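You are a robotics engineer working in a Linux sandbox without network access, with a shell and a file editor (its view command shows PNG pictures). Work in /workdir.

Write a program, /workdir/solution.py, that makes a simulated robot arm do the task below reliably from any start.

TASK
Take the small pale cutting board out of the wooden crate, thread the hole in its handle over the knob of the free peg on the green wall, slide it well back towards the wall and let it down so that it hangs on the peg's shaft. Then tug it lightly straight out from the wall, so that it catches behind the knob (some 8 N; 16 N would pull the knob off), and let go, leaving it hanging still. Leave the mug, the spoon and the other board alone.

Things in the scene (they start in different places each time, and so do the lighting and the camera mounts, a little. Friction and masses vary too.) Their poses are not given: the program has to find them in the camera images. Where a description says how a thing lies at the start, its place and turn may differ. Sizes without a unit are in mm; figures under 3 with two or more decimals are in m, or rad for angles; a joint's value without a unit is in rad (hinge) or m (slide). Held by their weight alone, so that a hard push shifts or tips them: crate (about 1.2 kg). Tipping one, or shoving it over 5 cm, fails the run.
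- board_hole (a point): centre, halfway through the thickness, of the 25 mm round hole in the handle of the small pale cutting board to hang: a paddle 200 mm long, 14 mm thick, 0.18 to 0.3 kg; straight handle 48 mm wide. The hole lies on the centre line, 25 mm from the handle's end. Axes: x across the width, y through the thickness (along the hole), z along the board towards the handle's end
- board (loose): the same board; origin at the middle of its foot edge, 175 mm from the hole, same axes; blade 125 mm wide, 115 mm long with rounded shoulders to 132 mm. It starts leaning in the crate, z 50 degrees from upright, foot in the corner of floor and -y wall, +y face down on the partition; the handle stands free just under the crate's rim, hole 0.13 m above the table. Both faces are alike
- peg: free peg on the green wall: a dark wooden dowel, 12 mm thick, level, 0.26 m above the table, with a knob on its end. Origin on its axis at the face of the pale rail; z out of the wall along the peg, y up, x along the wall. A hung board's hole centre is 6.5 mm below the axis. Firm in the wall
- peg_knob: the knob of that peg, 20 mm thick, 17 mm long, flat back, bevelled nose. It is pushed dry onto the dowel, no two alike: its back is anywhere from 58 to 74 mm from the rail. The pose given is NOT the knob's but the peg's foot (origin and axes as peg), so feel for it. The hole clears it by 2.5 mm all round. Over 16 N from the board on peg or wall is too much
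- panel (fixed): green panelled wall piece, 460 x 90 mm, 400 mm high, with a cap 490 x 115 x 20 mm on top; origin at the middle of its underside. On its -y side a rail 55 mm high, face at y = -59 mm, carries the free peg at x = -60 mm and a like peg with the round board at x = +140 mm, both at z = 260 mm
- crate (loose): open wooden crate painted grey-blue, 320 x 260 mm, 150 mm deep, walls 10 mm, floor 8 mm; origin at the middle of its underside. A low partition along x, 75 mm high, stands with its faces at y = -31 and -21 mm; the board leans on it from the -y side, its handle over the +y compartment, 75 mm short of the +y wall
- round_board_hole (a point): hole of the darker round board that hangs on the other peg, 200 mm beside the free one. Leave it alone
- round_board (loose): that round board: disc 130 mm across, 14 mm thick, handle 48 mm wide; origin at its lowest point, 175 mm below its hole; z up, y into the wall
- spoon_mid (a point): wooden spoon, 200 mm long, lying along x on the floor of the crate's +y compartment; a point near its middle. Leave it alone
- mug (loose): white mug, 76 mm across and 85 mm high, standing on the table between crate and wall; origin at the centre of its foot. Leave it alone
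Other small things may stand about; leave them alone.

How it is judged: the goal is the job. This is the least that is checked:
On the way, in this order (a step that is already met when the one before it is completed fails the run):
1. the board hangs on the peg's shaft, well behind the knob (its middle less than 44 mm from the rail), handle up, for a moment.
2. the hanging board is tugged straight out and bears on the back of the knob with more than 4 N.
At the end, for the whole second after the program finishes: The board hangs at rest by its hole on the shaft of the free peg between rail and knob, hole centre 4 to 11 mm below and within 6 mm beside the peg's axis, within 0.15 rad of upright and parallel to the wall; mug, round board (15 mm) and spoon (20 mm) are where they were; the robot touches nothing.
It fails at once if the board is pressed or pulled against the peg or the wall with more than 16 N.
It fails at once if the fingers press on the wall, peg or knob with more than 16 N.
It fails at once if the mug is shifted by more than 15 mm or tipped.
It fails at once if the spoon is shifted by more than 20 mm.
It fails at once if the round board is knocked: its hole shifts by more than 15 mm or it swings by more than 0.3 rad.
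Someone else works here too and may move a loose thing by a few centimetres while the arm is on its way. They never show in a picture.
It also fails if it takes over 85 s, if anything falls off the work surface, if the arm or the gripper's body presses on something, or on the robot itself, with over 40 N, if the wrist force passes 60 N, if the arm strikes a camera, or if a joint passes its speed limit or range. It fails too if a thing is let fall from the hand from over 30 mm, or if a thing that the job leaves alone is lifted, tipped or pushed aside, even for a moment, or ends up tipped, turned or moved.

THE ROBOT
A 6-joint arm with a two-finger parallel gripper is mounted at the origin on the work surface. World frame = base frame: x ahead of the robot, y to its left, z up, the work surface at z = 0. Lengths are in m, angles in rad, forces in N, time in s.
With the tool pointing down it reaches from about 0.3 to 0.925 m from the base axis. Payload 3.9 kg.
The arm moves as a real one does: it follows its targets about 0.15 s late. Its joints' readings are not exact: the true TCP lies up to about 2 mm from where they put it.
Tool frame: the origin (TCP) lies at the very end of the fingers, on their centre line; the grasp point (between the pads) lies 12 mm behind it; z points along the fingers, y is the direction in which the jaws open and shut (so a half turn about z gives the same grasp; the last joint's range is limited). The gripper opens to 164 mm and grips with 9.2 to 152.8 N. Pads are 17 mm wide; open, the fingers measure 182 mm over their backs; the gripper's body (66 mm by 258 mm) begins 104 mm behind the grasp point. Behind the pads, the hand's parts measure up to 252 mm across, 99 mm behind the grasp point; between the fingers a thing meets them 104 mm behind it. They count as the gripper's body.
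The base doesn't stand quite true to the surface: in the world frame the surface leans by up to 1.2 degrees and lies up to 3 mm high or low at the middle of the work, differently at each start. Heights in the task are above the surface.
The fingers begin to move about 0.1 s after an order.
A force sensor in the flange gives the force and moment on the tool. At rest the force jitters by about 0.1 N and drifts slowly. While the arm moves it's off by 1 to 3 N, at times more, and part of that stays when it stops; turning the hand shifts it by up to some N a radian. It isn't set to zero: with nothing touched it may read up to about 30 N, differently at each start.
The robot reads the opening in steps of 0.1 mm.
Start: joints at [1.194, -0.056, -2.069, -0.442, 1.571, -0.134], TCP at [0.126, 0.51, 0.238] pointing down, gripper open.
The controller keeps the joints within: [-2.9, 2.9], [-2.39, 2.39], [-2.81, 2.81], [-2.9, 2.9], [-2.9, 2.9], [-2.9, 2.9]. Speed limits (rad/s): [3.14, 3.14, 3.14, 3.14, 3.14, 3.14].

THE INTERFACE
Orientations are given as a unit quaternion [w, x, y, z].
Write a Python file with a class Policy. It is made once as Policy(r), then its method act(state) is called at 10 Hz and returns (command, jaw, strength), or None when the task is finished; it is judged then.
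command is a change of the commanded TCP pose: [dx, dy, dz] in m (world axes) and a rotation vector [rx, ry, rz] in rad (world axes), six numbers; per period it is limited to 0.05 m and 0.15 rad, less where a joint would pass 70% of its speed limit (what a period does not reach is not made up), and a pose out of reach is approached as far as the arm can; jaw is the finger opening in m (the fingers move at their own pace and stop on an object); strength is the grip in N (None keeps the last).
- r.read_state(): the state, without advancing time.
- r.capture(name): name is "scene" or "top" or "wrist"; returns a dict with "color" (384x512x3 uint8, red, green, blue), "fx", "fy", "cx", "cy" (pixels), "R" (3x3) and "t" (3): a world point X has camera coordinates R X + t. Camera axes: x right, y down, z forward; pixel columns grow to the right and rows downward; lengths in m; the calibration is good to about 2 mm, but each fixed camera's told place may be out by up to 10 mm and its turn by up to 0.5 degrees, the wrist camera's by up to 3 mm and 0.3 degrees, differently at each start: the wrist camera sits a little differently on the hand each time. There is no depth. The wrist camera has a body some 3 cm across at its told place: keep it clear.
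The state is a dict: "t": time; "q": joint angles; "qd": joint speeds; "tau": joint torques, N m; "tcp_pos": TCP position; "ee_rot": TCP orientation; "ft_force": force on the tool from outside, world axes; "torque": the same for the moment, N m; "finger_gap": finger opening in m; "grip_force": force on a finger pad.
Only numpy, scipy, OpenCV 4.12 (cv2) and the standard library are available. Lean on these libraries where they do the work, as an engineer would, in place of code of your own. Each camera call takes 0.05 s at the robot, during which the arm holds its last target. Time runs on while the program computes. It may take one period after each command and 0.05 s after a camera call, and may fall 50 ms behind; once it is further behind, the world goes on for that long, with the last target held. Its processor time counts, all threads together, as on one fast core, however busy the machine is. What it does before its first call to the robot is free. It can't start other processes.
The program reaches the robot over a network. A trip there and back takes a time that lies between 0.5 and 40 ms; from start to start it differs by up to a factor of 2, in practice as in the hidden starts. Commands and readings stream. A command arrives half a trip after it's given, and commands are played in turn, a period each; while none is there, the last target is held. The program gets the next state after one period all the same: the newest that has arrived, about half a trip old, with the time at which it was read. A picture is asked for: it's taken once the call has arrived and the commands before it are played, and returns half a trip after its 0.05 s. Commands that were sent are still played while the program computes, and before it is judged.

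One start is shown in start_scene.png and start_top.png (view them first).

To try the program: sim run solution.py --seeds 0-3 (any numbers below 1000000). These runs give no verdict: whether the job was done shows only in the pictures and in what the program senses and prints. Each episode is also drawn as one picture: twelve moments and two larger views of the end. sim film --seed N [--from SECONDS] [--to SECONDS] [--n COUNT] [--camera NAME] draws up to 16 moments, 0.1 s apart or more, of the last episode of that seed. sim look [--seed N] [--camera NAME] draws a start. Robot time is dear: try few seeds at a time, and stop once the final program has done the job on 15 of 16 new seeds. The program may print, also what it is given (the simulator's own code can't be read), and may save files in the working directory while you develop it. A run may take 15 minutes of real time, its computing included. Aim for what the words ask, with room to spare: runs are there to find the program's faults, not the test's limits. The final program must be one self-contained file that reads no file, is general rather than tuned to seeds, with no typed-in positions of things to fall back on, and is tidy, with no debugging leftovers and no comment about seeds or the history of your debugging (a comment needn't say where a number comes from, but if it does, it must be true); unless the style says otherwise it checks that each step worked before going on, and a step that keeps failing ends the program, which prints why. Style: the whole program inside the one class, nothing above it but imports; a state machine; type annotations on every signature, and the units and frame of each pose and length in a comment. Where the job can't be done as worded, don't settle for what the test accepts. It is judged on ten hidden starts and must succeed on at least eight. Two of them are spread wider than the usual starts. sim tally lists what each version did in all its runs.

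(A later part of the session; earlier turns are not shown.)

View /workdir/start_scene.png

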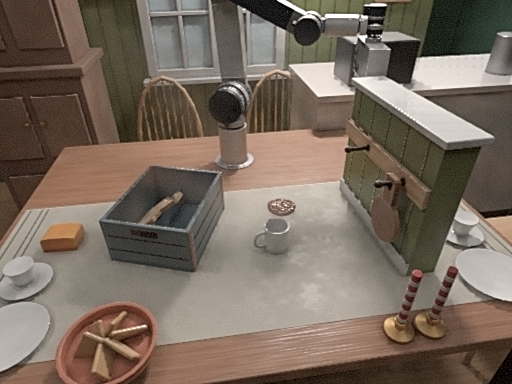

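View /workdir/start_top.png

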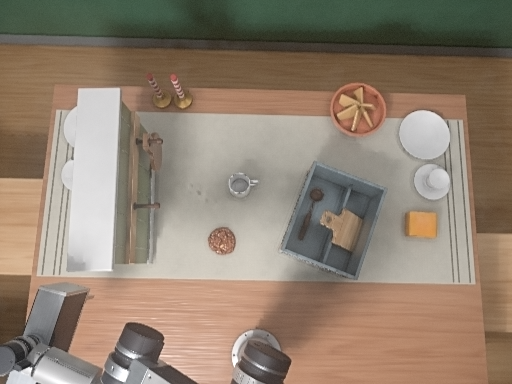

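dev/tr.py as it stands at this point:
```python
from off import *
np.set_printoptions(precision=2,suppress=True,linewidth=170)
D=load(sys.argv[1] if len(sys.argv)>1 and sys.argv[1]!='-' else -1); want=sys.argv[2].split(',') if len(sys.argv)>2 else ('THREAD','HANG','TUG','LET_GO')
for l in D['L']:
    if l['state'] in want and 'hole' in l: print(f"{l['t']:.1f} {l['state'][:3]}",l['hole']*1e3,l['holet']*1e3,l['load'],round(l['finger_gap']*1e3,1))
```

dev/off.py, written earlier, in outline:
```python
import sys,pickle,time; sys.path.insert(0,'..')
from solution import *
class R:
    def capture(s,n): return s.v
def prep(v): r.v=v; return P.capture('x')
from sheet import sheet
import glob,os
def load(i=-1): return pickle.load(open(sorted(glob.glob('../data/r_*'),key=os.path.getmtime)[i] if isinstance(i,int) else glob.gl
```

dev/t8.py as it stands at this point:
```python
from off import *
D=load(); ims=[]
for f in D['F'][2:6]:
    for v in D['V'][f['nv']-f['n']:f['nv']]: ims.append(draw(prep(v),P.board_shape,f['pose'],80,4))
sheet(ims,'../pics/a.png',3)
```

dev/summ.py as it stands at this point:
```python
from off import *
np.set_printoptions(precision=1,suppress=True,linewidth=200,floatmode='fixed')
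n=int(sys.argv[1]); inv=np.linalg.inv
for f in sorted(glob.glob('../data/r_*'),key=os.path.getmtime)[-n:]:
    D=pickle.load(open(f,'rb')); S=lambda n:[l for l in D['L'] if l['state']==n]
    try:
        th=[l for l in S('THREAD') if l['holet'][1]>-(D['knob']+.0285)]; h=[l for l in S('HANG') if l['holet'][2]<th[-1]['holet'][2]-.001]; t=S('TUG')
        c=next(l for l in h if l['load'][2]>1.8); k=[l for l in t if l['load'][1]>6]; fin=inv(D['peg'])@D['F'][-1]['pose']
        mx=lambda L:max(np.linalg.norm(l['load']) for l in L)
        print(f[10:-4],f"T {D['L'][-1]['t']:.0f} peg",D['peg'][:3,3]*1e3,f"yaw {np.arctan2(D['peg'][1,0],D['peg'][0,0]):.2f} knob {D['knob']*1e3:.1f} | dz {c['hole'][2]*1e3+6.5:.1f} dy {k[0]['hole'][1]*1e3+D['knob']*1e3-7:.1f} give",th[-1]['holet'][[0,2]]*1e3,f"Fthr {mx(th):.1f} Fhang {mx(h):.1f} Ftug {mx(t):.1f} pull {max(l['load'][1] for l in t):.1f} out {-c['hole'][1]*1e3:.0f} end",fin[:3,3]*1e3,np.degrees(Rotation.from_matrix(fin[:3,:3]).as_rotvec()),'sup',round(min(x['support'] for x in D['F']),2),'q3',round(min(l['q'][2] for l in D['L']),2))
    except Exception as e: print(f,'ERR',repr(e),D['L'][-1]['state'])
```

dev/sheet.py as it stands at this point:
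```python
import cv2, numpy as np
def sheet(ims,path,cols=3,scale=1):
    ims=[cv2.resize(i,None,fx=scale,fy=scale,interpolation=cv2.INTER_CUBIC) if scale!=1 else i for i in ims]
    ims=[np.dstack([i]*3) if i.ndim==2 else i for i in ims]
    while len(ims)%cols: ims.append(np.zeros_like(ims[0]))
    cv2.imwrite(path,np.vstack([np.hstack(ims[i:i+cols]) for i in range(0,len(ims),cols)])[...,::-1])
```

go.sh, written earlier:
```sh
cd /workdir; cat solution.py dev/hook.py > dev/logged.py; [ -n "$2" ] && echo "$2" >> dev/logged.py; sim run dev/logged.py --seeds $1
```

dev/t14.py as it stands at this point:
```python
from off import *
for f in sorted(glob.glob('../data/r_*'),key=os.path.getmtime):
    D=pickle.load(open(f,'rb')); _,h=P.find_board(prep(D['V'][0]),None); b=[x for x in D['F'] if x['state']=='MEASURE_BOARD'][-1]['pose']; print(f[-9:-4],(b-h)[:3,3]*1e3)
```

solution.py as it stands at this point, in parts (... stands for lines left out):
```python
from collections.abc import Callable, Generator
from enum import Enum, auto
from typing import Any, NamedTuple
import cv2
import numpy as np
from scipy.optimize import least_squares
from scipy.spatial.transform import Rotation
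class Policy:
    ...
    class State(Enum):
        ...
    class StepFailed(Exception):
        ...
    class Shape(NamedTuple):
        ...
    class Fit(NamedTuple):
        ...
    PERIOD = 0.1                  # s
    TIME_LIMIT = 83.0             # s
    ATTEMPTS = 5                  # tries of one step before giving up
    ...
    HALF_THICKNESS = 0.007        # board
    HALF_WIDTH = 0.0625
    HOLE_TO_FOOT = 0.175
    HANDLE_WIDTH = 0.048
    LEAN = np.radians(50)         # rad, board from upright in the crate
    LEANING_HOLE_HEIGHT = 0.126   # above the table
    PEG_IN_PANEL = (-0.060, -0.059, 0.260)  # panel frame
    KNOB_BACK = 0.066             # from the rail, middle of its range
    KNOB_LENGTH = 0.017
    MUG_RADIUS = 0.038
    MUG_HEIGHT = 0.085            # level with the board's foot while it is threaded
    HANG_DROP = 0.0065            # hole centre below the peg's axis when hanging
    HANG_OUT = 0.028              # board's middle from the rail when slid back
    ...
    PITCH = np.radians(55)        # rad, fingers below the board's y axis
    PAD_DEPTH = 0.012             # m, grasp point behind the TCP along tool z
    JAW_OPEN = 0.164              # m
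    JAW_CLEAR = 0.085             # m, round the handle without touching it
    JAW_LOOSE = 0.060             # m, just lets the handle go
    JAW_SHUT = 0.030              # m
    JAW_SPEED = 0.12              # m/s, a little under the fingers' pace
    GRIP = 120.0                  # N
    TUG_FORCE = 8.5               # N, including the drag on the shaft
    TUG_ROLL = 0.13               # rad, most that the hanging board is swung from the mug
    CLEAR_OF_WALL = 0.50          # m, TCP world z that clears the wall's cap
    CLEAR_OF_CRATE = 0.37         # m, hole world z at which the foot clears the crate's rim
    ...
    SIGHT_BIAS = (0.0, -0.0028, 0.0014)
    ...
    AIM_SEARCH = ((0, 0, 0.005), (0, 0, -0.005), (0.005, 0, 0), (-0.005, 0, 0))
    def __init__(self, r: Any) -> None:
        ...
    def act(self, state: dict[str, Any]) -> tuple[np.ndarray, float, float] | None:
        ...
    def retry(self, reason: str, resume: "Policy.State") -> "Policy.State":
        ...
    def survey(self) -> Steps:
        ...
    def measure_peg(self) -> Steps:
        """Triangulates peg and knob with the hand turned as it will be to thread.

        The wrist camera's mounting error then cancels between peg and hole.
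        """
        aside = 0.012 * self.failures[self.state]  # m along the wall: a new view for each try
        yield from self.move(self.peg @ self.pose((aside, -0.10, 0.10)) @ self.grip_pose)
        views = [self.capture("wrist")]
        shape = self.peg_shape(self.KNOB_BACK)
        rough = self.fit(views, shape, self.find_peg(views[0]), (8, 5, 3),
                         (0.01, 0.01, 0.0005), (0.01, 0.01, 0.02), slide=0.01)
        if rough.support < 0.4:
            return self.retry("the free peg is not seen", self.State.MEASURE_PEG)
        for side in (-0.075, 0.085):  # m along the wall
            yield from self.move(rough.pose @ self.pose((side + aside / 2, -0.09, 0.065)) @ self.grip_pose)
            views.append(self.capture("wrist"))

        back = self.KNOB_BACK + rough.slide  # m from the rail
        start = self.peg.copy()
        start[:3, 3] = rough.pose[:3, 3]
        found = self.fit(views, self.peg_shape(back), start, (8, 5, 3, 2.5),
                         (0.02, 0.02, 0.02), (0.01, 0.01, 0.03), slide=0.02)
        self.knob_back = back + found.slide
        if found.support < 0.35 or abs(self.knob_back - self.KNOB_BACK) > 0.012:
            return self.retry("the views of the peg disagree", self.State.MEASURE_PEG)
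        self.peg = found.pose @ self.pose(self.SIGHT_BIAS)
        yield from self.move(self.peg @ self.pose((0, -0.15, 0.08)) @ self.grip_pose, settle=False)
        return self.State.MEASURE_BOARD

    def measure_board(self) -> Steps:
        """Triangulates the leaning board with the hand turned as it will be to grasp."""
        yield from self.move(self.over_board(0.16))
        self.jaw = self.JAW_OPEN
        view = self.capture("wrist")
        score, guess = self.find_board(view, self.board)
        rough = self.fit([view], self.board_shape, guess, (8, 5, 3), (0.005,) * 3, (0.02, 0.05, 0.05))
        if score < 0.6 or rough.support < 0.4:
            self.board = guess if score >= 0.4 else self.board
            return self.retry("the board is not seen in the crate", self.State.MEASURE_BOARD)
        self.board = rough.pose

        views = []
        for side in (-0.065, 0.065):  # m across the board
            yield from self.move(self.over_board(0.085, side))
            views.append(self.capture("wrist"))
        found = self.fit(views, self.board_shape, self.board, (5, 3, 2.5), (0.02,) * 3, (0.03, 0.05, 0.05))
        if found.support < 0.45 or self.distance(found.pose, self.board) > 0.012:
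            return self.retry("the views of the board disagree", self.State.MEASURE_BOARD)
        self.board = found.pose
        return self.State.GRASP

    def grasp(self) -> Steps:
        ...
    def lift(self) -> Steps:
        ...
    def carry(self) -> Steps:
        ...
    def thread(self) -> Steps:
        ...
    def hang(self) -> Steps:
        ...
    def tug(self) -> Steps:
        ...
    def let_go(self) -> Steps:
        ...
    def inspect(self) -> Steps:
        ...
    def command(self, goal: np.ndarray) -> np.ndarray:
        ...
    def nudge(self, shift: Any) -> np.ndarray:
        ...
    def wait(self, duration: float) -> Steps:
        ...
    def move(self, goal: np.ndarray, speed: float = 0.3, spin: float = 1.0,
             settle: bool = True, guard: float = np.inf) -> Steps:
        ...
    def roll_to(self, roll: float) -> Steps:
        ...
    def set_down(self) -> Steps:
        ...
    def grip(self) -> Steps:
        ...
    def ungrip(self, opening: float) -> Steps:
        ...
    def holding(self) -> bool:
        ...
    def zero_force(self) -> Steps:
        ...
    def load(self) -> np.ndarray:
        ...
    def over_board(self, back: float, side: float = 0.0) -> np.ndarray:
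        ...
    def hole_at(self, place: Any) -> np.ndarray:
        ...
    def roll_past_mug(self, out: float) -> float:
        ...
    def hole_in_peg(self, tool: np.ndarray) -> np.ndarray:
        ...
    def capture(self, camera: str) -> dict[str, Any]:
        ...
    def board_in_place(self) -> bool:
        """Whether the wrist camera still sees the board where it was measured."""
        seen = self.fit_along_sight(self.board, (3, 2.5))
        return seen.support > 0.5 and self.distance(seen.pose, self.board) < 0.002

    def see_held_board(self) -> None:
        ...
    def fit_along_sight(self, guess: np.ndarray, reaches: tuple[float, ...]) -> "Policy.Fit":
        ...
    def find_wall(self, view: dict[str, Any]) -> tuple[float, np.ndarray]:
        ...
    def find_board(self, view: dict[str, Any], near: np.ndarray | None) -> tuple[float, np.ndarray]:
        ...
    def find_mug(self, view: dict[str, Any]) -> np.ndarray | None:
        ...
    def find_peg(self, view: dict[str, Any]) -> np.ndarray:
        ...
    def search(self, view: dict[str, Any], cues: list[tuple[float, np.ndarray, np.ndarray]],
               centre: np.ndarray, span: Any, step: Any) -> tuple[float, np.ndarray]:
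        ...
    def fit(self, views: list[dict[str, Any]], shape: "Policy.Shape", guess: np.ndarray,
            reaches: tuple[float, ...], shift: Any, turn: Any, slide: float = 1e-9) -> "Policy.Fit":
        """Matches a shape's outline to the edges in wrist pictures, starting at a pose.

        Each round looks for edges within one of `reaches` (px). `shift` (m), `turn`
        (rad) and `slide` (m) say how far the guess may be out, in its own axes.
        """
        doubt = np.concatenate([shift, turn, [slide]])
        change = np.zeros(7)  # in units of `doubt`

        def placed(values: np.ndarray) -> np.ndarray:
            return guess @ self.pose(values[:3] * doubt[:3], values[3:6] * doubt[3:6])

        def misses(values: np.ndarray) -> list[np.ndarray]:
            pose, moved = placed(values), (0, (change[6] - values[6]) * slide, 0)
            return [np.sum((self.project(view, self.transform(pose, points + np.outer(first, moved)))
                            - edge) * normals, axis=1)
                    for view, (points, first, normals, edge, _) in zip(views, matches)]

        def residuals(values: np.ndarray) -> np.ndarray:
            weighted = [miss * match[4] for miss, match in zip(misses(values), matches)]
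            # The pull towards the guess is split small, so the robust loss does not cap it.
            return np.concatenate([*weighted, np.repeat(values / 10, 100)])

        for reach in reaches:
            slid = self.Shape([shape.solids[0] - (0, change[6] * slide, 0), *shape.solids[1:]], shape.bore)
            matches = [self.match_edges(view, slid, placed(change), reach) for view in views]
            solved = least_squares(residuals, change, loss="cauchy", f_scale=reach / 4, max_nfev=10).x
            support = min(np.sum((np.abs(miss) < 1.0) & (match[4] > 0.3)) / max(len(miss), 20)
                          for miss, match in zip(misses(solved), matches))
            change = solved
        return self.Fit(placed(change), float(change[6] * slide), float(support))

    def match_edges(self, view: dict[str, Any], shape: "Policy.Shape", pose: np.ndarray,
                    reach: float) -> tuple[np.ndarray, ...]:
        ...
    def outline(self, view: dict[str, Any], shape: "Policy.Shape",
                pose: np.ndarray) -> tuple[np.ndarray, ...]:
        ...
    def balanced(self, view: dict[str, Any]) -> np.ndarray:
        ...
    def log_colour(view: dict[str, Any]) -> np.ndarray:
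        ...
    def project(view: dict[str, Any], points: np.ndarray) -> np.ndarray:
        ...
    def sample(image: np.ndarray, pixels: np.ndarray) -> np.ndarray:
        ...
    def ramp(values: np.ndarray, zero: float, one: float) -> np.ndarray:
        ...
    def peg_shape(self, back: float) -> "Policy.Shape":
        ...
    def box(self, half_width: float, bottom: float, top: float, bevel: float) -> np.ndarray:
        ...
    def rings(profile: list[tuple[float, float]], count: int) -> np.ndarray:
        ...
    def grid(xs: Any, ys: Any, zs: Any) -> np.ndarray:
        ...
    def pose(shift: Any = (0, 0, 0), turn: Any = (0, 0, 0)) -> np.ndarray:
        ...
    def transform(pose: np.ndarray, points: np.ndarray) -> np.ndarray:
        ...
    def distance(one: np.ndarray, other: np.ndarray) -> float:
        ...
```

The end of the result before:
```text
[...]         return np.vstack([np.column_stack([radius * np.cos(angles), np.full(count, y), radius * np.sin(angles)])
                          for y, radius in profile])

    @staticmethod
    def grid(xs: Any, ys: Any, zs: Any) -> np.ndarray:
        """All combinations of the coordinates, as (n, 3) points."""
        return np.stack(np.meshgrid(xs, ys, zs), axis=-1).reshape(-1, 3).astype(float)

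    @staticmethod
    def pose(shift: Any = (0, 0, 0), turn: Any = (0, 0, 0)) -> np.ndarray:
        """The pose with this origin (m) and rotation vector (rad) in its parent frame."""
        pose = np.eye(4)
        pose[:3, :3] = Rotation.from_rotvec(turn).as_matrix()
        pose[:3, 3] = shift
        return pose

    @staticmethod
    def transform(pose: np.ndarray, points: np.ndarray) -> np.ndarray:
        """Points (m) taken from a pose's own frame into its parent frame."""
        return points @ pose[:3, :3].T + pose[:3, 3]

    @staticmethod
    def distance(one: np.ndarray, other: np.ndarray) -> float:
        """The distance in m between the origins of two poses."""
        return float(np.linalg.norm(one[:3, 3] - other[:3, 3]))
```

```bash
cd /workdir/dev; for n in 24232 23821 23932; do python3 tr.py $n TUG,LET_GO | awk '/LET/{c++} {l[NR]=$0} c==1&&!s{s=NR} END{for(i=s-2;i<s+13;i++)print l[i]}' | cut -c1-100; echo; done
```

```text
49.3 TUG [ -0.42 -52.76  -6.95] [ -0.04 -53.89  -7.48] [ 1.96  8.   -0.8 ] 47.2
49.4 TUG [ -0.42 -52.77  -6.95] [ -0.04 -53.9   -7.49] [ 1.71  7.97 -0.61] 47.2
49.5 LET [ -0.42 -52.77  -6.95] [ -0.04 -53.65  -7.12] [ 1.89  8.12 -0.64] 47.2
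49.6 LET [ -0.42 -52.77  -6.95] [ -0.04 -53.15  -6.37] [ 1.79  8.06 -0.63] 47.2
49.7 LET [ -0.45 -52.78  -6.94] [ -0.04 -52.9   -5.99] [ 1.5   8.44 -1.42] 47.2
49.8 LET [ -0.66 -52.79  -6.93] [ -0.04 -52.5   -5.99] [ 1.41  9.04 -1.14] 47.2
49.9 LET [ -0.9  -52.75  -6.93] [ -0.04 -51.32  -5.99] [ 0.87  6.76 -0.71] 47.2
50.0 LET [ -0.95 -52.7   -6.93] [ -0.04 -49.47  -5.99] [ 0.46  3.97 -0.13] 47.2
50.1 LET [ -0.86 -52.61  -6.96] [ -0.04 -47.09  -5.99] [-0.91 -0.78 -0.04] 47.2
50.2 LET [ -0.54 -51.5   -6.85] [ -0.04 -44.37  -5.99] [-0.84 -0.49 -2.17] 47.2
50.3 LET [ -0.34 -49.18  -6.55] [ -0.04 -41.54  -5.99] [-0.61 -0.21 -2.38] 47.2
50.4 LET [ -0.21 -46.45  -6.34] [ -0.04 -38.82  -5.99] [-0.43 -0.15 -1.99] 47.2
50.5 LET [ -0.15 -43.57  -6.23] [ -0.04 -36.43  -5.99] [-0.85 -0.78 -2.13] 47.2
50.6 LET [ -0.13 -40.72  -6.16] [ -0.04 -34.58  -5.99] [-0.72 -0.13 -2.25] 47.2
50.7 LET [ -0.1  -38.11  -6.12] [ -0.04 -33.4   -5.99] [-0.49  0.19 -2.34] 47.2

50.2 TUG [ -0.17 -58.07  -7.53] [ -0.17 -59.15  -7.86] [ 3.36  7.68 -0.04] 47.2
50.3 TUG [ -0.18 -58.08  -7.53] [ -0.17 -59.16  -7.87] [3.09 7.73 0.11] 47.2
50.4 LET [ -0.18 -58.07  -7.52] [ -0.17 -58.91  -7.49] [3.02 7.97 0.22] 47.2
50.5 LET [ -0.18 -58.08  -7.52] [ -0.17 -58.41  -6.74] [3.48 7.84 0.08] 47.2
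50.6 LET [ -0.24 -58.08  -7.49] [ -0.17 -58.16  -6.37] [ 2.91  7.56 -1.03] 47.2
50.7 LET [ -0.49 -58.07  -7.4 ] [ -0.17 -57.85  -6.37] [ 1.77  6.89 -3.12] 47.2
50.8 LET [ -0.67 -58.08  -7.27] [ -0.17 -56.92  -6.37] [ 1.2   7.38 -3.97] 47.2
50.9 LET [ -0.73 -58.06  -7.23] [ -0.17 -55.42  -6.37] [ 1.04  5.88 -3.59] 47.2
51.0 LET [ -0.87 -58.    -7.33] [ -0.17 -53.43  -6.37] [ 0.12  2.13 -2.48] 47.2
51.1 LET [ -0.51 -57.47  -7.13] [ -0.17 -51.04  -6.37] [ 0.55  0.13 -2.98] 47.2
51.2 LET [  0.03 -55.74  -6.49] [ -0.17 -48.38  -6.37] [ 0.52  0.08 -2.76] 47.2
51.3 LET [  0.39 -53.12  -5.87] [ -0.17 -45.58  -6.37] [ 0.26  0.13 -2.53] 47.2
51.4 LET [  0.21 -50.28  -5.84] [ -0.17 -42.78  -6.37] [ 0.26  0.01 -2.68] 47.2
51.5 LET [  0.09 -47.34  -5.74] [ -0.17 -40.12  -6.37] [ 1.13 -0.57 -2.85] 47.2
51.6 LET [  0.02 -44.42  -5.58] [ -0.17 -37.74  -6.37] [ 0.18 -0.3  -2.88] 47.2

48.5 TUG [ -0.14 -53.1   -7.19] [ -0.06 -53.87  -7.52] [ 1.45  7.98 -0.42] 47.3
48.6 TUG [ -0.14 -53.1   -7.19] [ -0.06 -53.87  -7.53] [ 1.49  8.35 -0.36] 47.3
48.7 LET [ -0.14 -53.1   -7.19] [ -0.06 -53.62  -7.16] [ 1.51  8.3  -0.7 ] 47.3
48.8 LET [ -0.14 -53.1   -7.2 ] [ -0.06 -53.12  -6.41] [ 1.46  8.21 -0.56] 47.3
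48.9 LET [ -0.19 -53.1   -7.18] [ -0.06 -52.87  -6.03] [ 1.01  8.08 -1.18] 47.3
49.0 LET [ -0.36 -53.1   -7.1 ] [ -0.06 -52.47  -6.03] [ 0.85  8.06 -2.9 ] 47.3
49.1 LET [ -0.46 -53.09  -6.91] [ -0.06 -51.3   -6.03] [ 0.04  6.61 -3.44] 47.3
49.2 LET [ -0.46 -53.06  -6.82] [ -0.06 -49.44  -6.03] [ 0.01  5.07 -2.86] 47.3
49.3 LET [ -0.44 -52.97  -6.87] [ -0.06 -47.06  -6.03] [ 0.    0.98 -2.13] 47.3
49.4 LET [ -0.12 -51.76  -6.23] [ -0.06 -44.35  -6.03] [-0.23  0.71 -2.59] 47.3
49.5 LET [  0.17 -49.63  -5.61] [ -0.06 -41.52  -6.03] [ 0.05  0.74 -2.47] 47.3
49.6 LET [  0.44 -46.95  -5.32] [ -0.06 -38.81  -6.03] [-0.15  0.31 -2.23] 47.3
49.7 LET [  0.6  -43.97  -5.15] [ -0.06 -36.43  -6.03] [-0.47  0.   -2.06] 47.3
49.8 LET [  0.35 -41.06  -5.5 ] [ -0.06 -34.58  -6.03] [-0.15  0.19 -2.5 ] 47.3
49.9 LET [  0.16 -38.39  -5.74] [ -0.06 -33.4   -6.03] [ 0.01  0.7  -2.61] 47.3
```

```bash
cd /workdir; sim run solution.py --seeds 5000-5007
```

```text
seed 5000: ran (31.82 s, 0.34 s of it while the program computed)
  peaks (forces smoothed over 0.04 s; joint_speed as a share of its limit): {'wrist_N': 2.56, 'joint_speed': 0.26}
  printed:
    MEASURE_BOARD: the views of the board disagree; trying again
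    MEASURE_BOARD: the views of the board disagree; trying again
    MEASURE_BOARD: the views of the board disagree; trying again
    MEASURE_BOARD: the views of the board disagree; trying again
    Stopped in MEASURE_BOARD: the views of the board disagree (5 tries)
seed 5001: ran (53.65 s, 0.38 s of it while the program computed)
  peaks (forces smoothed over 0.04 s; joint_speed as a share of its limit): {'wrist_N': 9.41, 'joint_speed': 0.32}
  printed:
    The board caught behind the knob, tugged with 8.0 N.
    The board hangs still, 33 mm from the rail, its hole 6.6 mm below and 0.7 mm beside the peg's axis.
seed 5002: ran (58.6 s, 0.51 s of it while the program computed)
  peaks (forces smoothed over 0.04 s; joint_speed as a share of its limit): {'wrist_N': 8.7, 'joint_speed': 0.29}
  printed:
    The board caught behind the knob, tugged with 8.0 N.
    The board hangs still, 33 mm from the rail, its hole 6.5 mm below and 0.3 mm beside the peg's axis.
seed 5003: ran (55.19 s, 0.47 s of it while the program computed)
  peaks (forces smoothed over 0.04 s; joint_speed as a share of its limit): {'wrist_N': 8.98, 'joint_speed': 0.26}
  printed:
    The board caught behind the knob, tugged with 7.5 N.
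    The board hangs still, 33 mm from the rail, its hole 6.9 mm below and 0.3 mm beside the peg's axis.
seed 5004: ran (53.62 s, 0.19 s of it while the program computed)
  peaks (forces smoothed over 0.04 s; joint_speed as a share of its limit): {'wrist_N': 7.97, 'joint_speed': 0.28}
  printed:
    The board caught behind the knob, tugged with 7.9 N.
    The board hangs still, 33 mm from the rail, its hole 6.8 mm below and 0.3 mm beside the peg's axis.
seed 5005: ran (56.37 s, 0.49 s of it while the program computed)
  peaks (forces smoothed over 0.04 s; joint_speed as a share of its limit): {'wrist_N': 8.04, 'joint_speed': 0.28}
  printed:
    The board caught behind the knob, tugged with 8.0 N.
    The board hangs still, 33 mm from the rail, its hole 6.1 mm below and 0.1 mm beside the peg's axis.
seed 5006: ran (55.13 s, 0.37 s of it while the program computed)
  peaks (forces smoothed over 0.04 s; joint_speed as a share of its limit): {'wrist_N': 9.14, 'joint_speed': 0.27}
  printed:
    The board caught behind the knob, tugged with 7.9 N.
    The board hangs still, 33 mm from the rail, its hole 6.8 mm below and 0.0 mm beside the peg's axis.
seed 5007: ran (56.73 s, 0.53 s of it while the program computed)
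  peaks (forces smoothed over 0.04 s; joint_speed as a share of its limit): {'wrist_N': 9.19, 'joint_speed': 0.28}
  printed:
    The board caught behind the knob, tugged with 7.6 N.
    The board hangs still, 33 mm from the rail, its hole 6.5 mm below and 0.2 mm beside the peg's axis.
seed 5000 drawn, picture: /workdir/pics/film_44_5000.png
seed 5001 drawn, picture: /workdir/pics/film_44_5001.png
seed 5002 drawn, picture: /workdir/pics/film_44_5002.png
seed 5003 drawn, picture: /workdir/pics/film_44_5003.png
seed 5004 drawn, picture: /workdir/pics/film_44_5004.png
seed 5005 drawn, picture: /workdir/pics/film_44_5005.png
seed 5006 drawn, picture: /workdir/pics/film_44_5006.png
seed 5007 drawn, picture: /workdir/pics/film_44_5007.png
8 run
```

```bash
cd /workdir; bash dev/go.sh 5000-5000 "Policy.ATTEMPTS=2"; cd dev; cat > t8.py <<'E'
from off import *
D=load(); ims=[]
for f in D['F'][2:6]:
    for v in D['V'][f['nv']-f['n']:f['nv']]: ims.append(draw(prep(v),P.board_shape,f['pose'],100,3))
sheet(ims,'../pics/a.png',3)
E
python3 t8.py
```

View /workdir/pics/a.png

```text
seed 5000: ran (20.77 s, 0.34 s of it while the program computed)
  peaks (forces smoothed over 0.04 s; joint_speed as a share of its limit): {'wrist_N': 2.56, 'joint_speed': 0.26}
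  printed:
    0.0 SURVEY [0. 0. 0.] 164.0
    4.5 MEASURE_PEG [0. 0. 0.] 164.0
      fit MEASURE_PEG t=7.4 sup 0.65 d [ 1.44 -5.6  -0.07] [ 0.04 -0.   -1.1 ] -0.4
      fit MEASURE_PEG t=10.0 sup 0.51 d [ 0.14  2.82 -1.18] [-0.08  0.   -1.25] 2.4
    10.7 MEASURE_BOARD [0. 0. 0.] 164.0
      fit MEASURE_BOARD t=13.2 sup 0.94 d [ 2.19  0.41 -2.6 ] [ 0.34 -0.56 -0.64] -0.0
      fit MEASURE_BOARD t=15.7 sup 0.45 d [ 0.15  0.51 -1.14] [-0.24 -0.04 -0.04] 0.0
    MEASURE_BOARD: the views of the board disagree; trying again
      fit MEASURE_BOARD t=16.9 sup 0.94 d [ 1.55  1.44 -1.48] [ 0.28 -1.47  0.19] -0.0
      fit MEASURE_BOARD t=19.4 sup 0.41 d [ 0.19  0.68 -0.96] [-0.18  0.04 -0.31] 0.0
    Stopped in MEASURE_BOARD: the views of the board disagree (2 tries)
    /workdir/data/r_0.0015_24492.pkl knob 68.0 peg [0.44 0.31 0.26]
seed 5000 drawn, picture: /workdir/pics/film_45_5000.png
1 run
```

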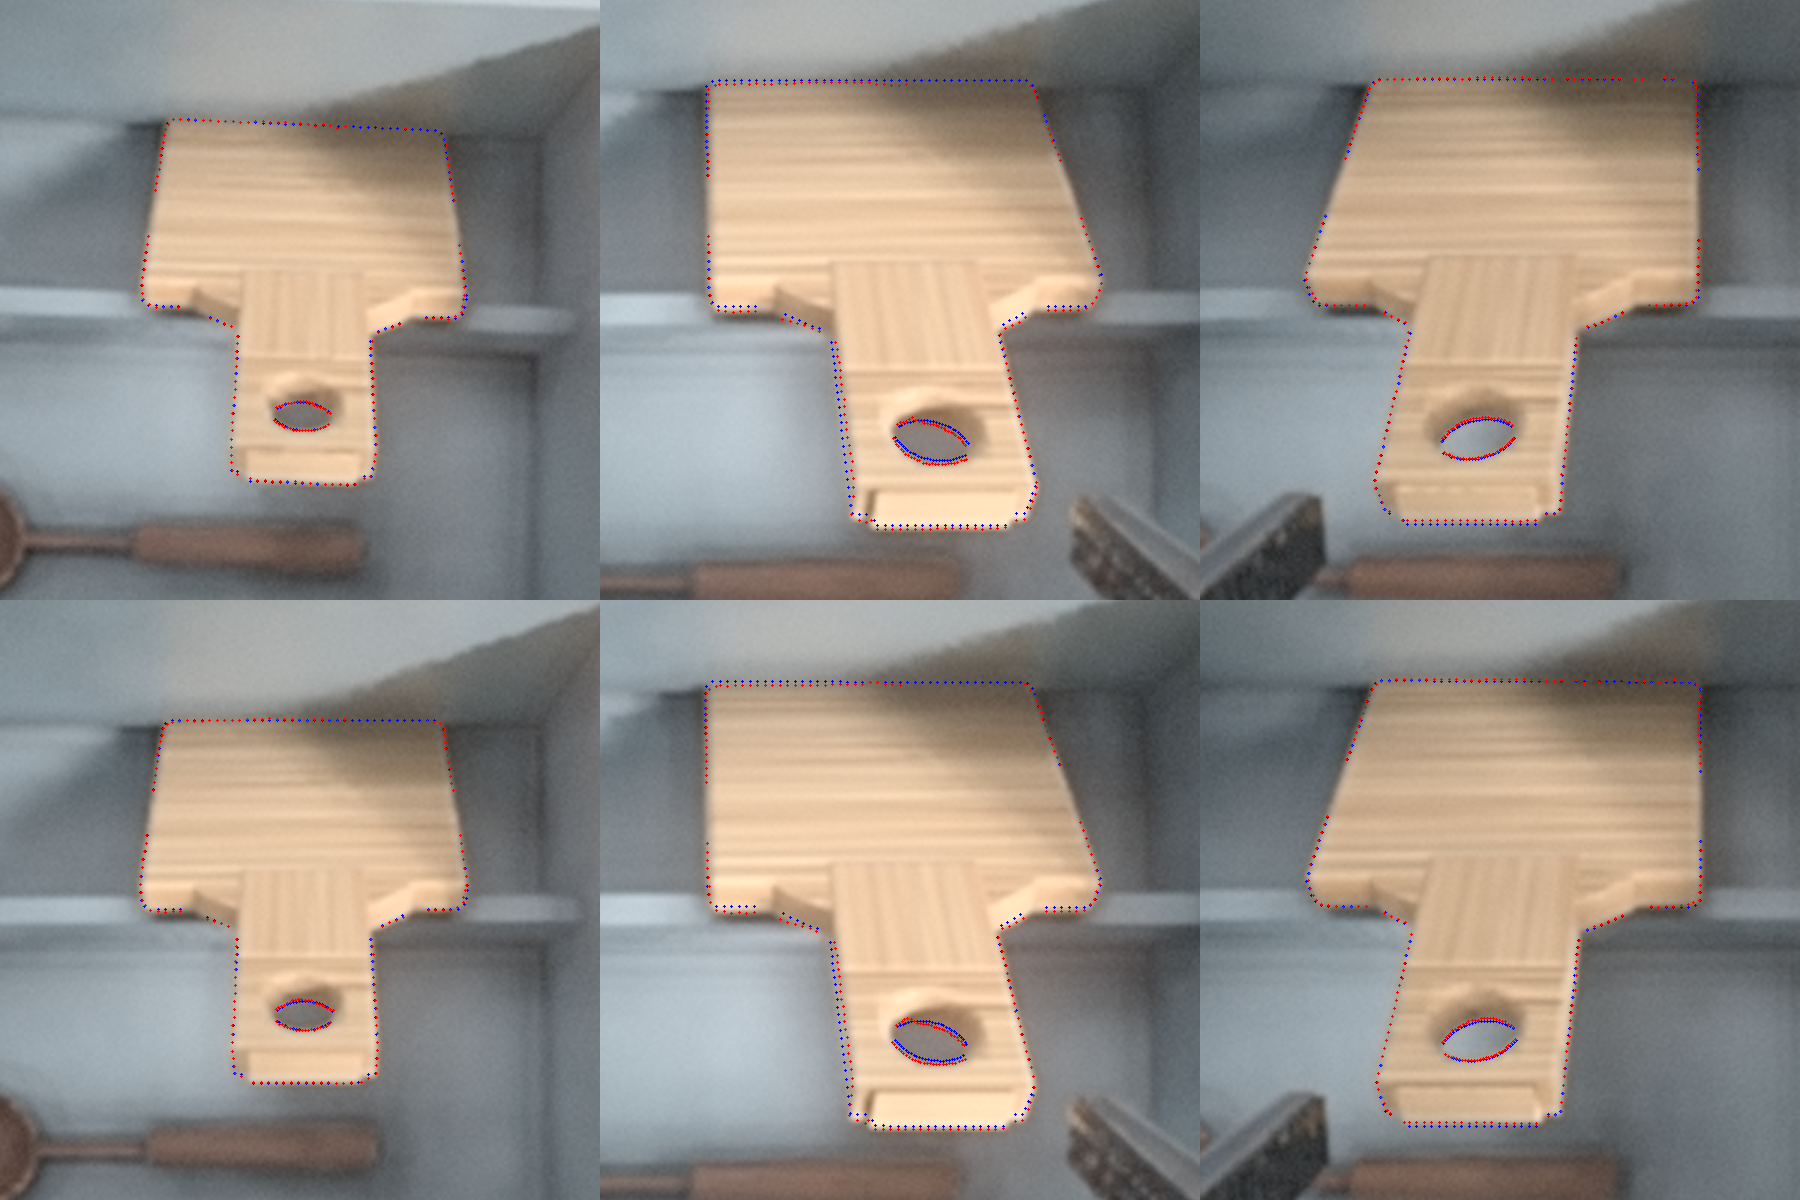

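```bash
cd /workdir; python3 - <<'E'
s=open('solution.py').read()
def rep(a,b):
    global s
    assert s.count(a)==1,a
    s=s.replace(a,b)
rep('''its own axes.
        """
        doubt = np.concatenate([shift, turn, [slide]])
        change = np.zeros(7)  # in units of `doubt`
''','''its own axes.
        """
        # A roll error of the camera sets views from left and right at odds, up and down.
        # With several views it is fitted too; `skews` holds its effect in px per rad.
        doubt = np.concatenate([shift, turn, [slide, 0.01 if len(views) > 1 else 0.0]])
        skews = [np.array([0, self.project(view, guess[:3, 3])[0] - view["cx"]]) for view in views]
        change = np.zeros(8)  # in units of `doubt`
''')
rep('''                            - edge) * normals, axis=1)
                    for view, (points, first, normals, edge, _) in zip(views, matches)]''','''                            + skew * values[7] * doubt[7] - edge) * normals, axis=1)
                    for view, skew, (points, first, normals, edge, _) in zip(views, skews, matches)]''')
rep("slide: float = 1e-9","slide: float = 0.0")
rep("found.support < 0.45 or","found.support < 0.35 or")
rep("seen.support > 0.5 and self.distance(seen.pose, self.board) < 0.002","seen.support > 0.4 and self.distance(seen.pose, self.board) < 0.0025")
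open('solution.py','w').write(s)
E
cd dev; cat > t19.py <<'E'
from off import *
np.set_printoptions(precision=2,suppress=True,linewidth=200); inv=np.linalg.inv; A=[]
for f in sorted(glob.glob('../data/r_*'),key=os.path.getmtime)[1:]:
    D=pickle.load(open(f,'rb')); V=[prep(v) for v in D['V'][:9]]; F=D['F']; b0=.066+F[0]['slide']
    g=P.fit(V[1:4],P.peg_shape(b0),F[1]['guess'],(8,5,3,2.5),(0.02,)*3,(0.01,0.01,0.03),slide=0.02)
    h=P.fit(V[5:7],P.board_shape,F[3]['guess'],(5,3,2.5),(0.02,)*3,(0.03,0.05,0.05))
    k=P.fit(V[7:8],P.board_shape,h.pose,(3,2.5),(0.005, 0.00002, 0.005), (0.05, 0.05, 0.05))
    dp=((inv(F[1]['pose'])@g.pose)@[0,-b0-g.slide,0,1]-[0,-b0-F[1]['slide'],0,1])[:3]*1e3; db=(inv(F[3]['pose'])@h.pose)[:3,3]*1e3; A.append(np.r_[dp,db])
    print(f[-9:-4],f"peg {F[1]['support']:.2f}->{g.support:.2f}",dp,f"board {F[3]['support']:.2f}->{h.support:.2f}",db,round(k.support,2),round(P.distance(k.pose,h.pose)*1e3,1))
print(np.mean(A,0))
E
python3 t19.py
```

```text
21961 peg 0.64->0.73 [ 0.14  0.48 -0.13] board 0.86->0.93 [-0.11 -0.01 -0.23] 0.98 0.4
22143 peg 0.66->0.76 [ 0.1   0.45 -0.16] board 0.91->0.93 [-0.09  0.06 -0.16] 0.97 0.3
22145 peg 0.79->0.88 [ 0.11  0.2  -0.29] board 0.75->0.90 [-0.21 -0.04 -0.11] 0.95 0.4
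22150 peg 0.72->0.71 [ 0.06  0.13 -0.02] board 0.92->0.99 [-0.08 -0.01 -0.08] 0.96 0.3
22152 peg 0.86->0.84 [0.05 0.1  0.  ] board 0.80->0.79 [-0.08  0.14  0.05] 0.95 0.4
22289 peg 0.86->0.86 [ 0.03  0.16 -0.07] board 0.88->0.92 [-0.07  0.06 -0.09] 0.94 0.6
22291 peg 0.63->0.78 [ 0.08  0.41 -0.23] board 0.74->0.91 [-0.1   0.13 -0.14] 0.93 0.3
22294 peg 0.88->0.95 [ 0.14  0.25 -0.07] board 0.81->0.91 [-0.12  0.1  -0.15] 0.97 0.1
22296 peg 0.84->0.85 [ 0.04  0.14 -0.02] board 0.81->0.90 [-0.09  0.06 -0.07] 0.95 0.2
22411 peg 0.85->0.83 [ 0.11  0.36 -0.14] board 0.85->0.98 [-0.09 -0.09 -0.14] 0.98 0.5
22487 peg 0.81->0.84 [ 0.05  0.22 -0.09] board 0.91->0.98 [-0.1   0.03 -0.16] 0.98 0.1
23121 peg 0.88->0.95 [ 0.12  0.53 -0.27] board 0.83->0.90 [-0.14  0.05 -0.25] 0.97 0.2
23217 peg 0.75->0.88 [ 0.16  0.17 -0.06] board 0.78->0.95 [-0.13 -0.08 -0.27] 0.98 0.4
23315 peg 0.64->0.70 [ 0.08  0.35 -0.18] board 0.88->0.85 [-0.08  0.07  0.14] 0.92 0.0
23413 peg 0.64->0.69 [ 0.24  0.46 -0.1 ] board 0.76->0.95 [-0.2   0.16 -0.5 ] 0.98 0.2
23821 peg 0.84->0.95 [ 0.13  0.56 -0.3 ] board 0.79->0.90 [-0.13  0.12 -0.26] 0.98 0.2
23932 peg 0.74->0.77 [ 0.06 -0.08  0.12] board 0.86->0.92 [-0.05  0.07 -0.02] 0.94 0.2
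24030 peg 0.84->0.86 [ 0.11  0.33 -0.04] board 0.90->0.98 [-0.1   0.1  -0.14] 0.98 0.2
24232 peg 0.65->0.78 [ 0.1   0.13 -0.02] board 0.86->0.92 [-0.13  0.08 -0.25] 0.99 0.1
24492 peg 0.51->0.58 [ 0.13  0.25 -0.01] board 0.45->0.80 [-0.14  0.06  0.35] 0.93 0.1
[ 0.1   0.28 -0.1  -0.11  0.05 -0.12]
```

```bash
cd /workdir; bash dev/go.sh 5000-5000 "VERBOSE=False"; (cd dev; python3 summ.py 1); sim run solution.py --seeds 6000-6007 | grep -v drawn
```

```text
seed 5000: ran (56.68 s, 0.34 s of it while the program computed)
  peaks (forces smoothed over 0.04 s; joint_speed as a share of its limit): {'wrist_N': 9.07, 'joint_speed': 0.34}
  printed:
    The board caught behind the knob, tugged with 7.8 N.
    The board hangs still, 33 mm from the rail, its hole 7.2 mm below and 0.1 mm beside the peg's axis.
    /workdir/data/r_0.0015_24651.pkl knob 66.6 peg [0.44 0.31 0.26]
seed 5000 drawn, picture: /workdir/pics/film_46_5000.png
1 run
0.0015_24651 T 55 peg [437.1 308.9 260.2] yaw -0.21 knob 66.6 | dz -0.8 dy 0.7 give [-0.0 -0.1] Fthr 1.6 Fhang 4.6 Ftug 8.4 pull 7.8 out 27 end [  0.1 -32.9  -7.2] [0.2 0.3 0.1] sup 0.56 q3 -2.56
seed 6000: ran (57.42 s, 0.31 s of it while the program computed)
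  peaks (forces smoothed over 0.04 s; joint_speed as a share of its limit): {'wrist_N': 7.83, 'joint_speed': 0.28}
  printed:
    The board caught behind the knob, tugged with 8.2 N.
    The board hangs still, 33 mm from the rail, its hole 6.3 mm below and 0.1 mm beside the peg's axis.
seed 6001: ran (54.43 s, 0.28 s of it while the program computed)
  peaks (forces smoothed over 0.04 s; joint_speed as a share of its limit): {'wrist_N': 7.99, 'joint_speed': 0.33}
  printed:
    The board caught behind the knob, tugged with 8.1 N.
    The board hangs still, 33 mm from the rail, its hole 5.9 mm below and 0.5 mm beside the peg's axis.
seed 6002: ran (54.73 s, 0.31 s of it while the program computed)
  peaks (forces smoothed over 0.04 s; joint_speed as a share of its limit): {'wrist_N': 8.39, 'joint_speed': 0.31}
  printed:
    The board caught behind the knob, tugged with 8.1 N.
    The board hangs still, 33 mm from the rail, its hole 6.2 mm below and 0.0 mm beside the peg's axis.
seed 6003: ran (56.3 s, 0.37 s of it while the program computed)
  peaks (forces smoothed over 0.04 s; joint_speed as a share of its limit): {'wrist_N': 8.33, 'joint_speed': 0.3}
  printed:
    The board caught behind the knob, tugged with 7.9 N.
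    The board hangs still, 33 mm from the rail, its hole 5.8 mm below and 0.4 mm beside the peg's axis.
seed 6004: ran (54.32 s, 0.21 s of it while the program computed)
  peaks (forces smoothed over 0.04 s; joint_speed as a share of its limit): {'wrist_N': 8.88, 'joint_speed': 0.3}
  printed:
    The board caught behind the knob, tugged with 7.9 N.
    The board hangs still, 33 mm from the rail, its hole 6.9 mm below and 0.1 mm beside the peg's axis.
seed 6005: ran (55.03 s, 0.23 s of it while the program computed)
  peaks (forces smoothed over 0.04 s; joint_speed as a share of its limit): {'wrist_N': 8.69, 'joint_speed': 0.29}
  printed:
    The board caught behind the knob, tugged with 7.7 N.
    The board hangs still, 33 mm from the rail, its hole 6.0 mm below and 0.3 mm beside the peg's axis.
seed 6006: ran (58.4 s, 0.56 s of it while the program computed)
  peaks (forces smoothed over 0.04 s; joint_speed as a share of its limit): {'wrist_N': 8.22, 'joint_speed': 0.26}
  printed:
    The board caught behind the knob, tugged with 7.8 N.
    The board hangs still, 33 mm from the rail, its hole 5.7 mm below and 0.4 mm beside the peg's axis.
seed 6007: ran (54.95 s, 0.31 s of it while the program computed)
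  peaks (forces smoothed over 0.04 s; joint_speed as a share of its limit): {'wrist_N': 10.11, 'joint_speed': 0.29}
  printed:
    The board caught behind the knob, tugged with 7.7 N.
    The board hangs still, 33 mm from the rail, its hole 6.2 mm below and 0.2 mm beside the peg's axis.
8 run
```

```bash
cd /workdir; sim run solution.py --seeds 6008-6015 | grep -v drawn; sim tally; python3 - <<'E'
import cv2,glob,numpy as np,sys
sys.path.insert(0,'dev'); from sheet import sheet
ims=[]
for s in range(6000,6016):
    im=cv2.imread(glob.glob(f'pics/film_*_{s}.png')[0])[...,::-1]
    ims.append(np.hstack([im[:225,:300],im[450:675,900:],cv2.resize(im[675:1000,:600],(415,225),interpolation=cv2.INTER_AREA)]))
sheet(ims,'pics/a.png',2)
E
```

View /workdir/pics/a.png

```text
seed 6008: ran (54.25 s, 0.28 s of it while the program computed)
  peaks (forces smoothed over 0.04 s; joint_speed as a share of its limit): {'wrist_N': 8.21, 'joint_speed': 0.3}
  printed:
    The board caught behind the knob, tugged with 7.6 N.
    The board hangs still, 33 mm from the rail, its hole 6.8 mm below and 0.2 mm beside the peg's axis.
seed 6009: ran (57.33 s, 0.21 s of it while the program computed)
  peaks (forces smoothed over 0.04 s; joint_speed as a share of its limit): {'wrist_N': 7.78, 'joint_speed': 0.26}
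  printed:
    The board caught behind the knob, tugged with 8.2 N.
    The board hangs still, 33 mm from the rail, its hole 5.8 mm below and 0.2 mm beside the peg's axis.
seed 6010: ran (53.74 s, 0.47 s of it while the program computed)
  peaks (forces smoothed over 0.04 s; joint_speed as a share of its limit): {'wrist_N': 8.6, 'joint_speed': 0.28}
  printed:
    The board caught behind the knob, tugged with 8.1 N.
    The board hangs still, 33 mm from the rail, its hole 6.1 mm below and 0.0 mm beside the peg's axis.
seed 6011: ran (55.69 s, 0.37 s of it while the program computed)
  peaks (forces smoothed over 0.04 s; joint_speed as a share of its limit): {'wrist_N': 9.36, 'joint_speed': 0.34}
  printed:
    The board caught behind the knob, tugged with 7.9 N.
    The board hangs still, 33 mm from the rail, its hole 6.2 mm below and 0.4 mm beside the peg's axis.
seed 6012: ran (56.48 s, 0.29 s of it while the program computed)
  peaks (forces smoothed over 0.04 s; joint_speed as a share of its limit): {'wrist_N': 9.25, 'joint_speed': 0.31}
  printed:
    The board caught behind the knob, tugged with 7.8 N.
    The board hangs still, 33 mm from the rail, its hole 5.9 mm below and 0.3 mm beside the peg's axis.
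seed 6013: ran (56.0 s, 0.29 s of it while the program computed)
  peaks (forces smoothed over 0.04 s; joint_speed as a share of its limit): {'wrist_N': 8.57, 'joint_speed': 0.27}
  printed:
    The board caught behind the knob, tugged with 8.2 N.
    The board hangs still, 33 mm from the rail, its hole 5.5 mm below and 0.0 mm beside the peg's axis.
seed 6014: ran (55.9 s, 0.38 s of it while the program computed)
  peaks (forces smoothed over 0.04 s; joint_speed as a share of its limit): {'wrist_N': 9.09, 'joint_speed': 0.3}
  printed:
    The board caught behind the knob, tugged with 7.8 N.
    The board hangs still, 33 mm from the rail, its hole 6.4 mm below and 0.3 mm beside the peg's axis.
seed 6015: ran (55.93 s, 0.28 s of it while the program computed)
  peaks (forces smoothed over 0.04 s; joint_speed as a share of its limit): {'wrist_N': 8.88, 'joint_speed': 0.27}
  printed:
    The board caught behind the knob, tugged with 7.8 N.
    The board hangs still, 33 mm from the rail, its hole 7.3 mm below and 0.0 mm beside the peg's axis.
8 run
versions 1-5: 18 runs
version 6, dev/logged.py: 4 runs, on seeds 3-6; peak wrist force 8 N, highest fall 0 mm, largest shift of a thing to be left alone 0 mm
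version 7, dev/logged.py: 4 runs, on seeds 7-10; peak wrist force 8 N, highest fall 0 mm, largest shift of a thing to be left alone 0 mm
version 8, dev/logged.py: 1 runs, on seeds 11; peak wrist force 8 N, highest fall 0 mm, largest shift of a thing to be left alone 0 mm
version 9, dev/logged.py: 1 runs, on seeds 12; peak wrist force 7 N, highest fall 0 mm, largest shift of a thing to be left alone 0 mm
version 10, dev/logged.py: 4 runs, on seeds 109,148,171,177; peak wrist force 9 N, highest fall 0 mm, largest shift of a thing to be left alone 14 mm
version 11, dev/logged.py: 2 runs, on seeds 101,148; peak wrist force 9 N, highest fall 0 mm, largest shift of a thing to be left alone 0 mm
version 12, dev/logged.py: 1 runs, on seeds 12; peak wrist force 8 N, highest fall 0 mm, largest shift of a thing to be left alone 0 mm
version 13, dev/logged.py: 1 runs, on seeds 13; peak wrist force 10 N, highest fall 0 mm, largest shift of a thing to be left alone 0 mm
version 14, solution.py: 8 runs, on seeds 5000-5007; peak wrist force 9 N, highest fall 0 mm, largest shift of a thing to be left alone 0 mm
version 15, dev/logged.py: 1 runs, on seeds 5000; peak wrist force 3 N, highest fall 0 mm, largest shift of a thing to be left alone 0 mm
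version 16, dev/logged.py: 1 runs, on seeds 5000; peak wrist force 9 N, highest fall 0 mm, largest shift of a thing to be left alone 0 mm
version 17, solution.py as it stands: 16 runs, on seeds 6000-6015; peak wrist force 10 N, highest fall 0 mm, largest shift of a thing to be left alone 0 mm
```

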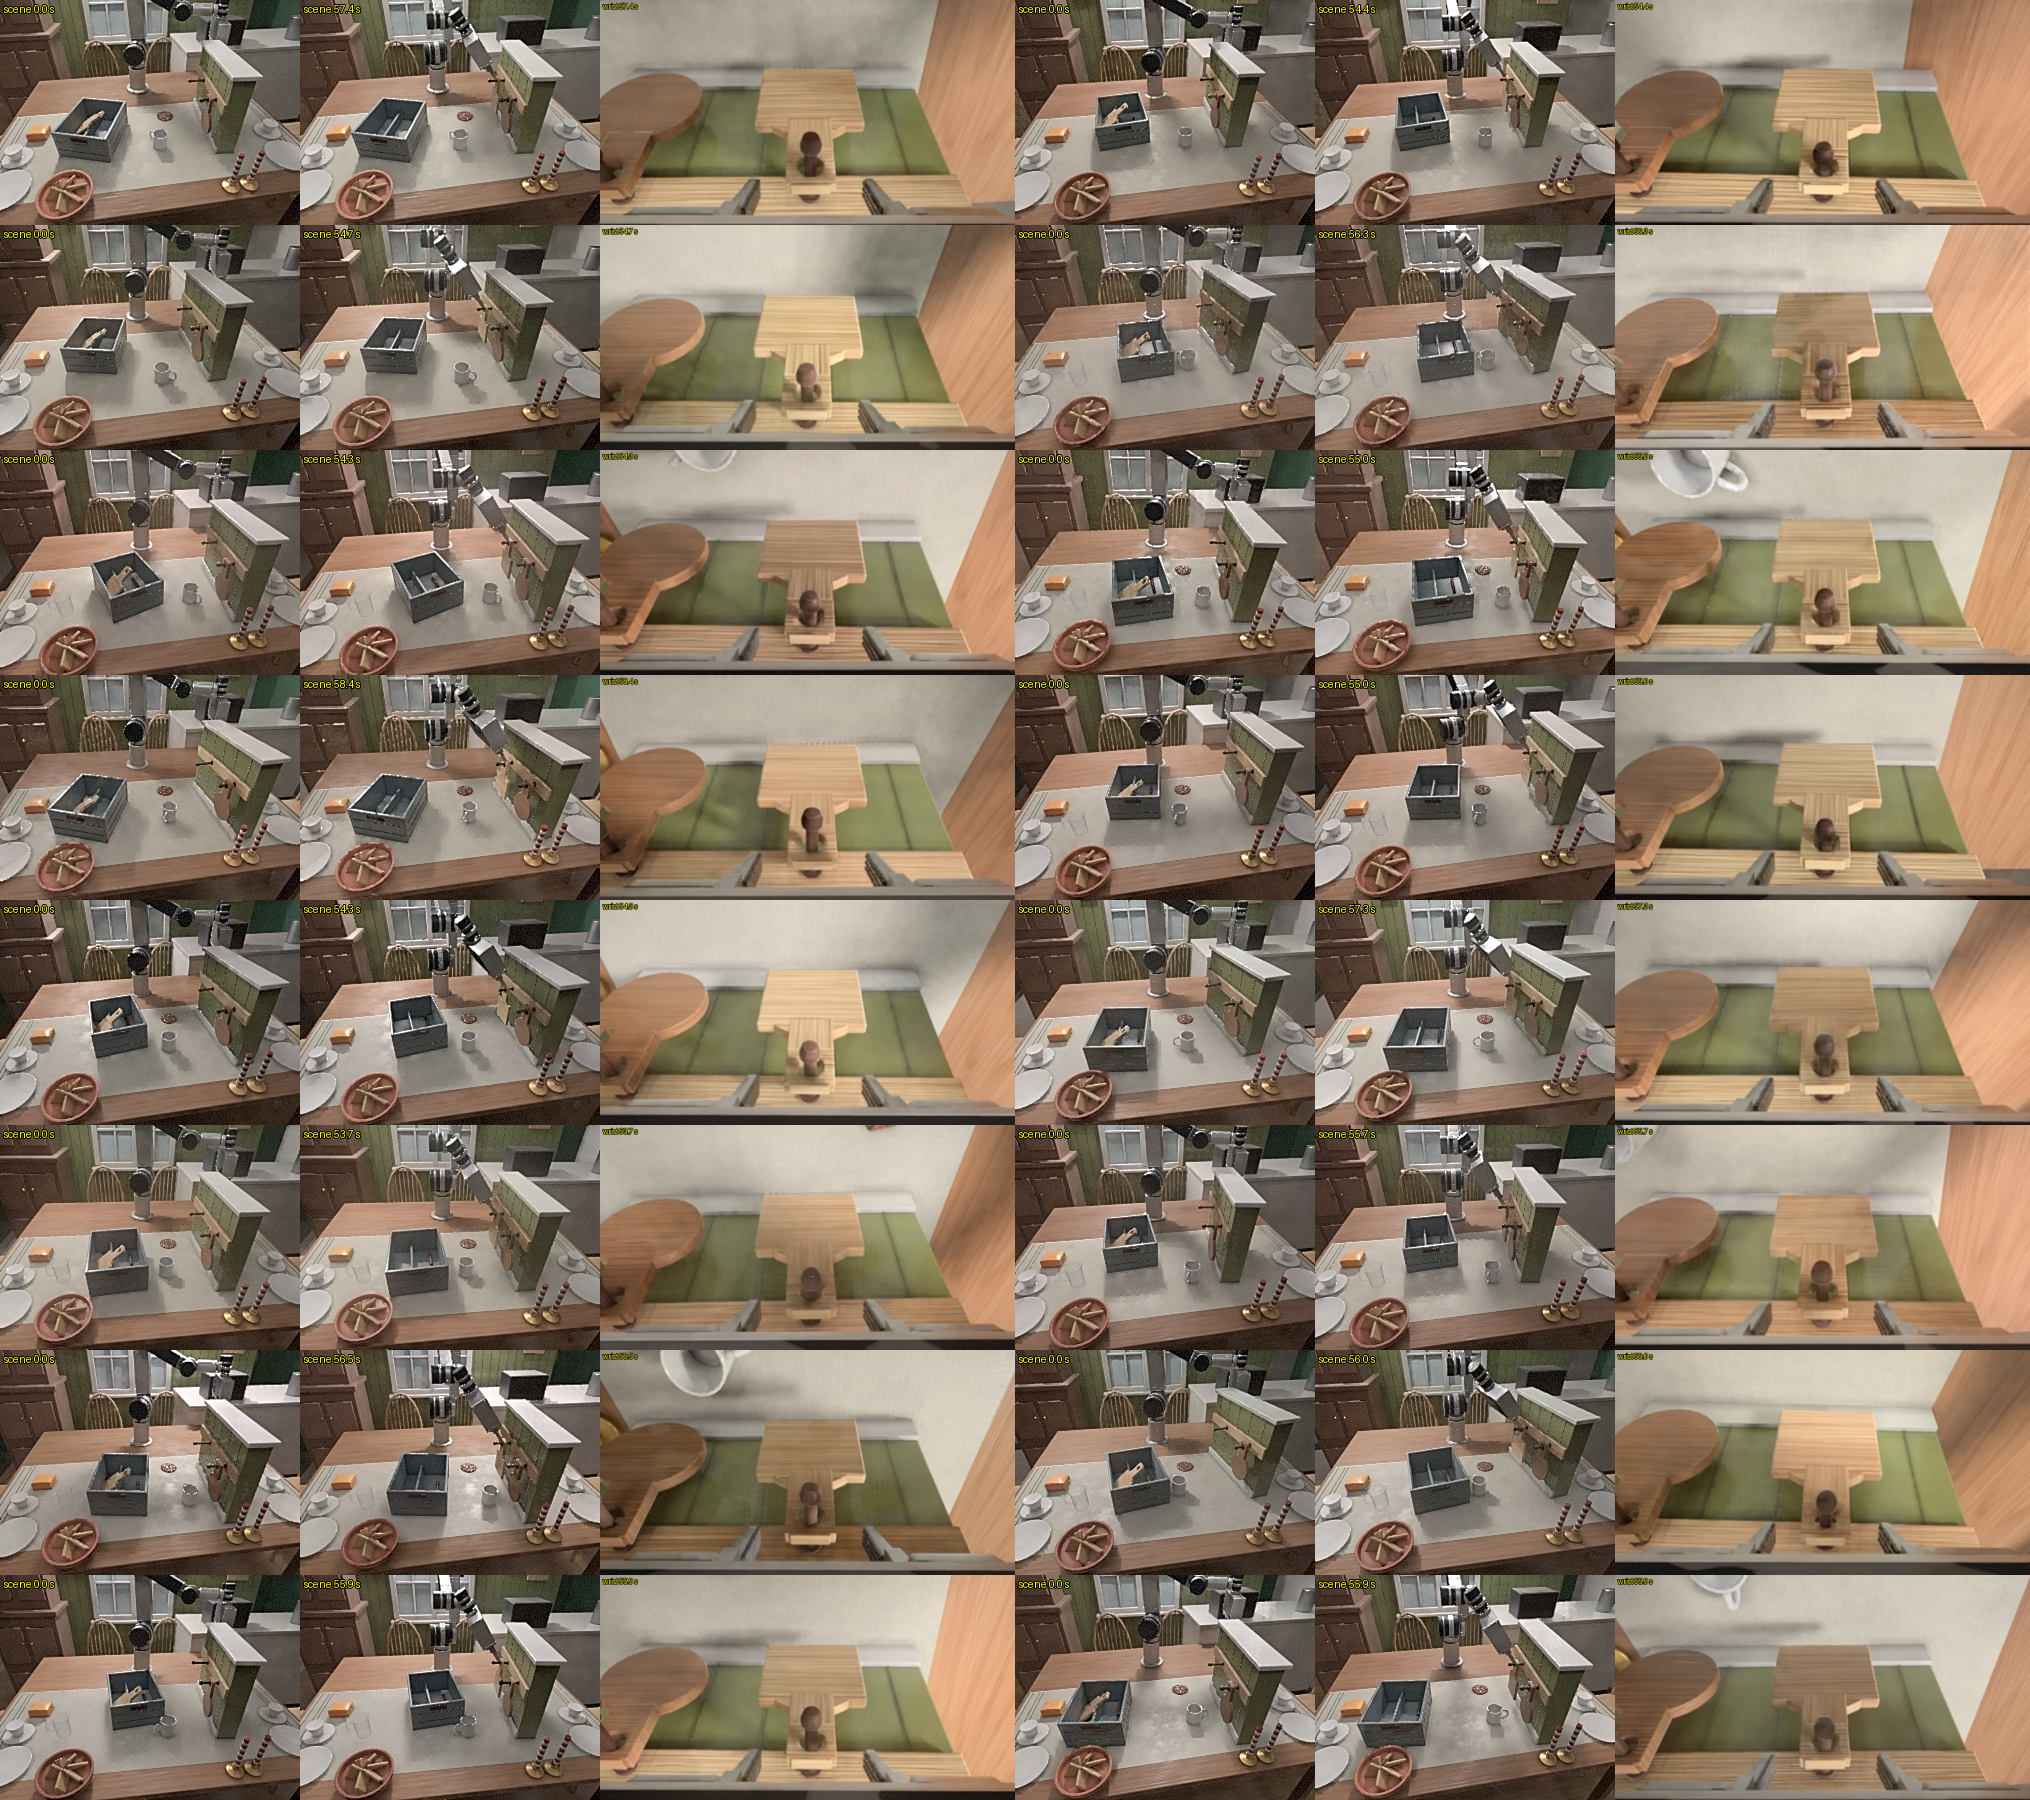

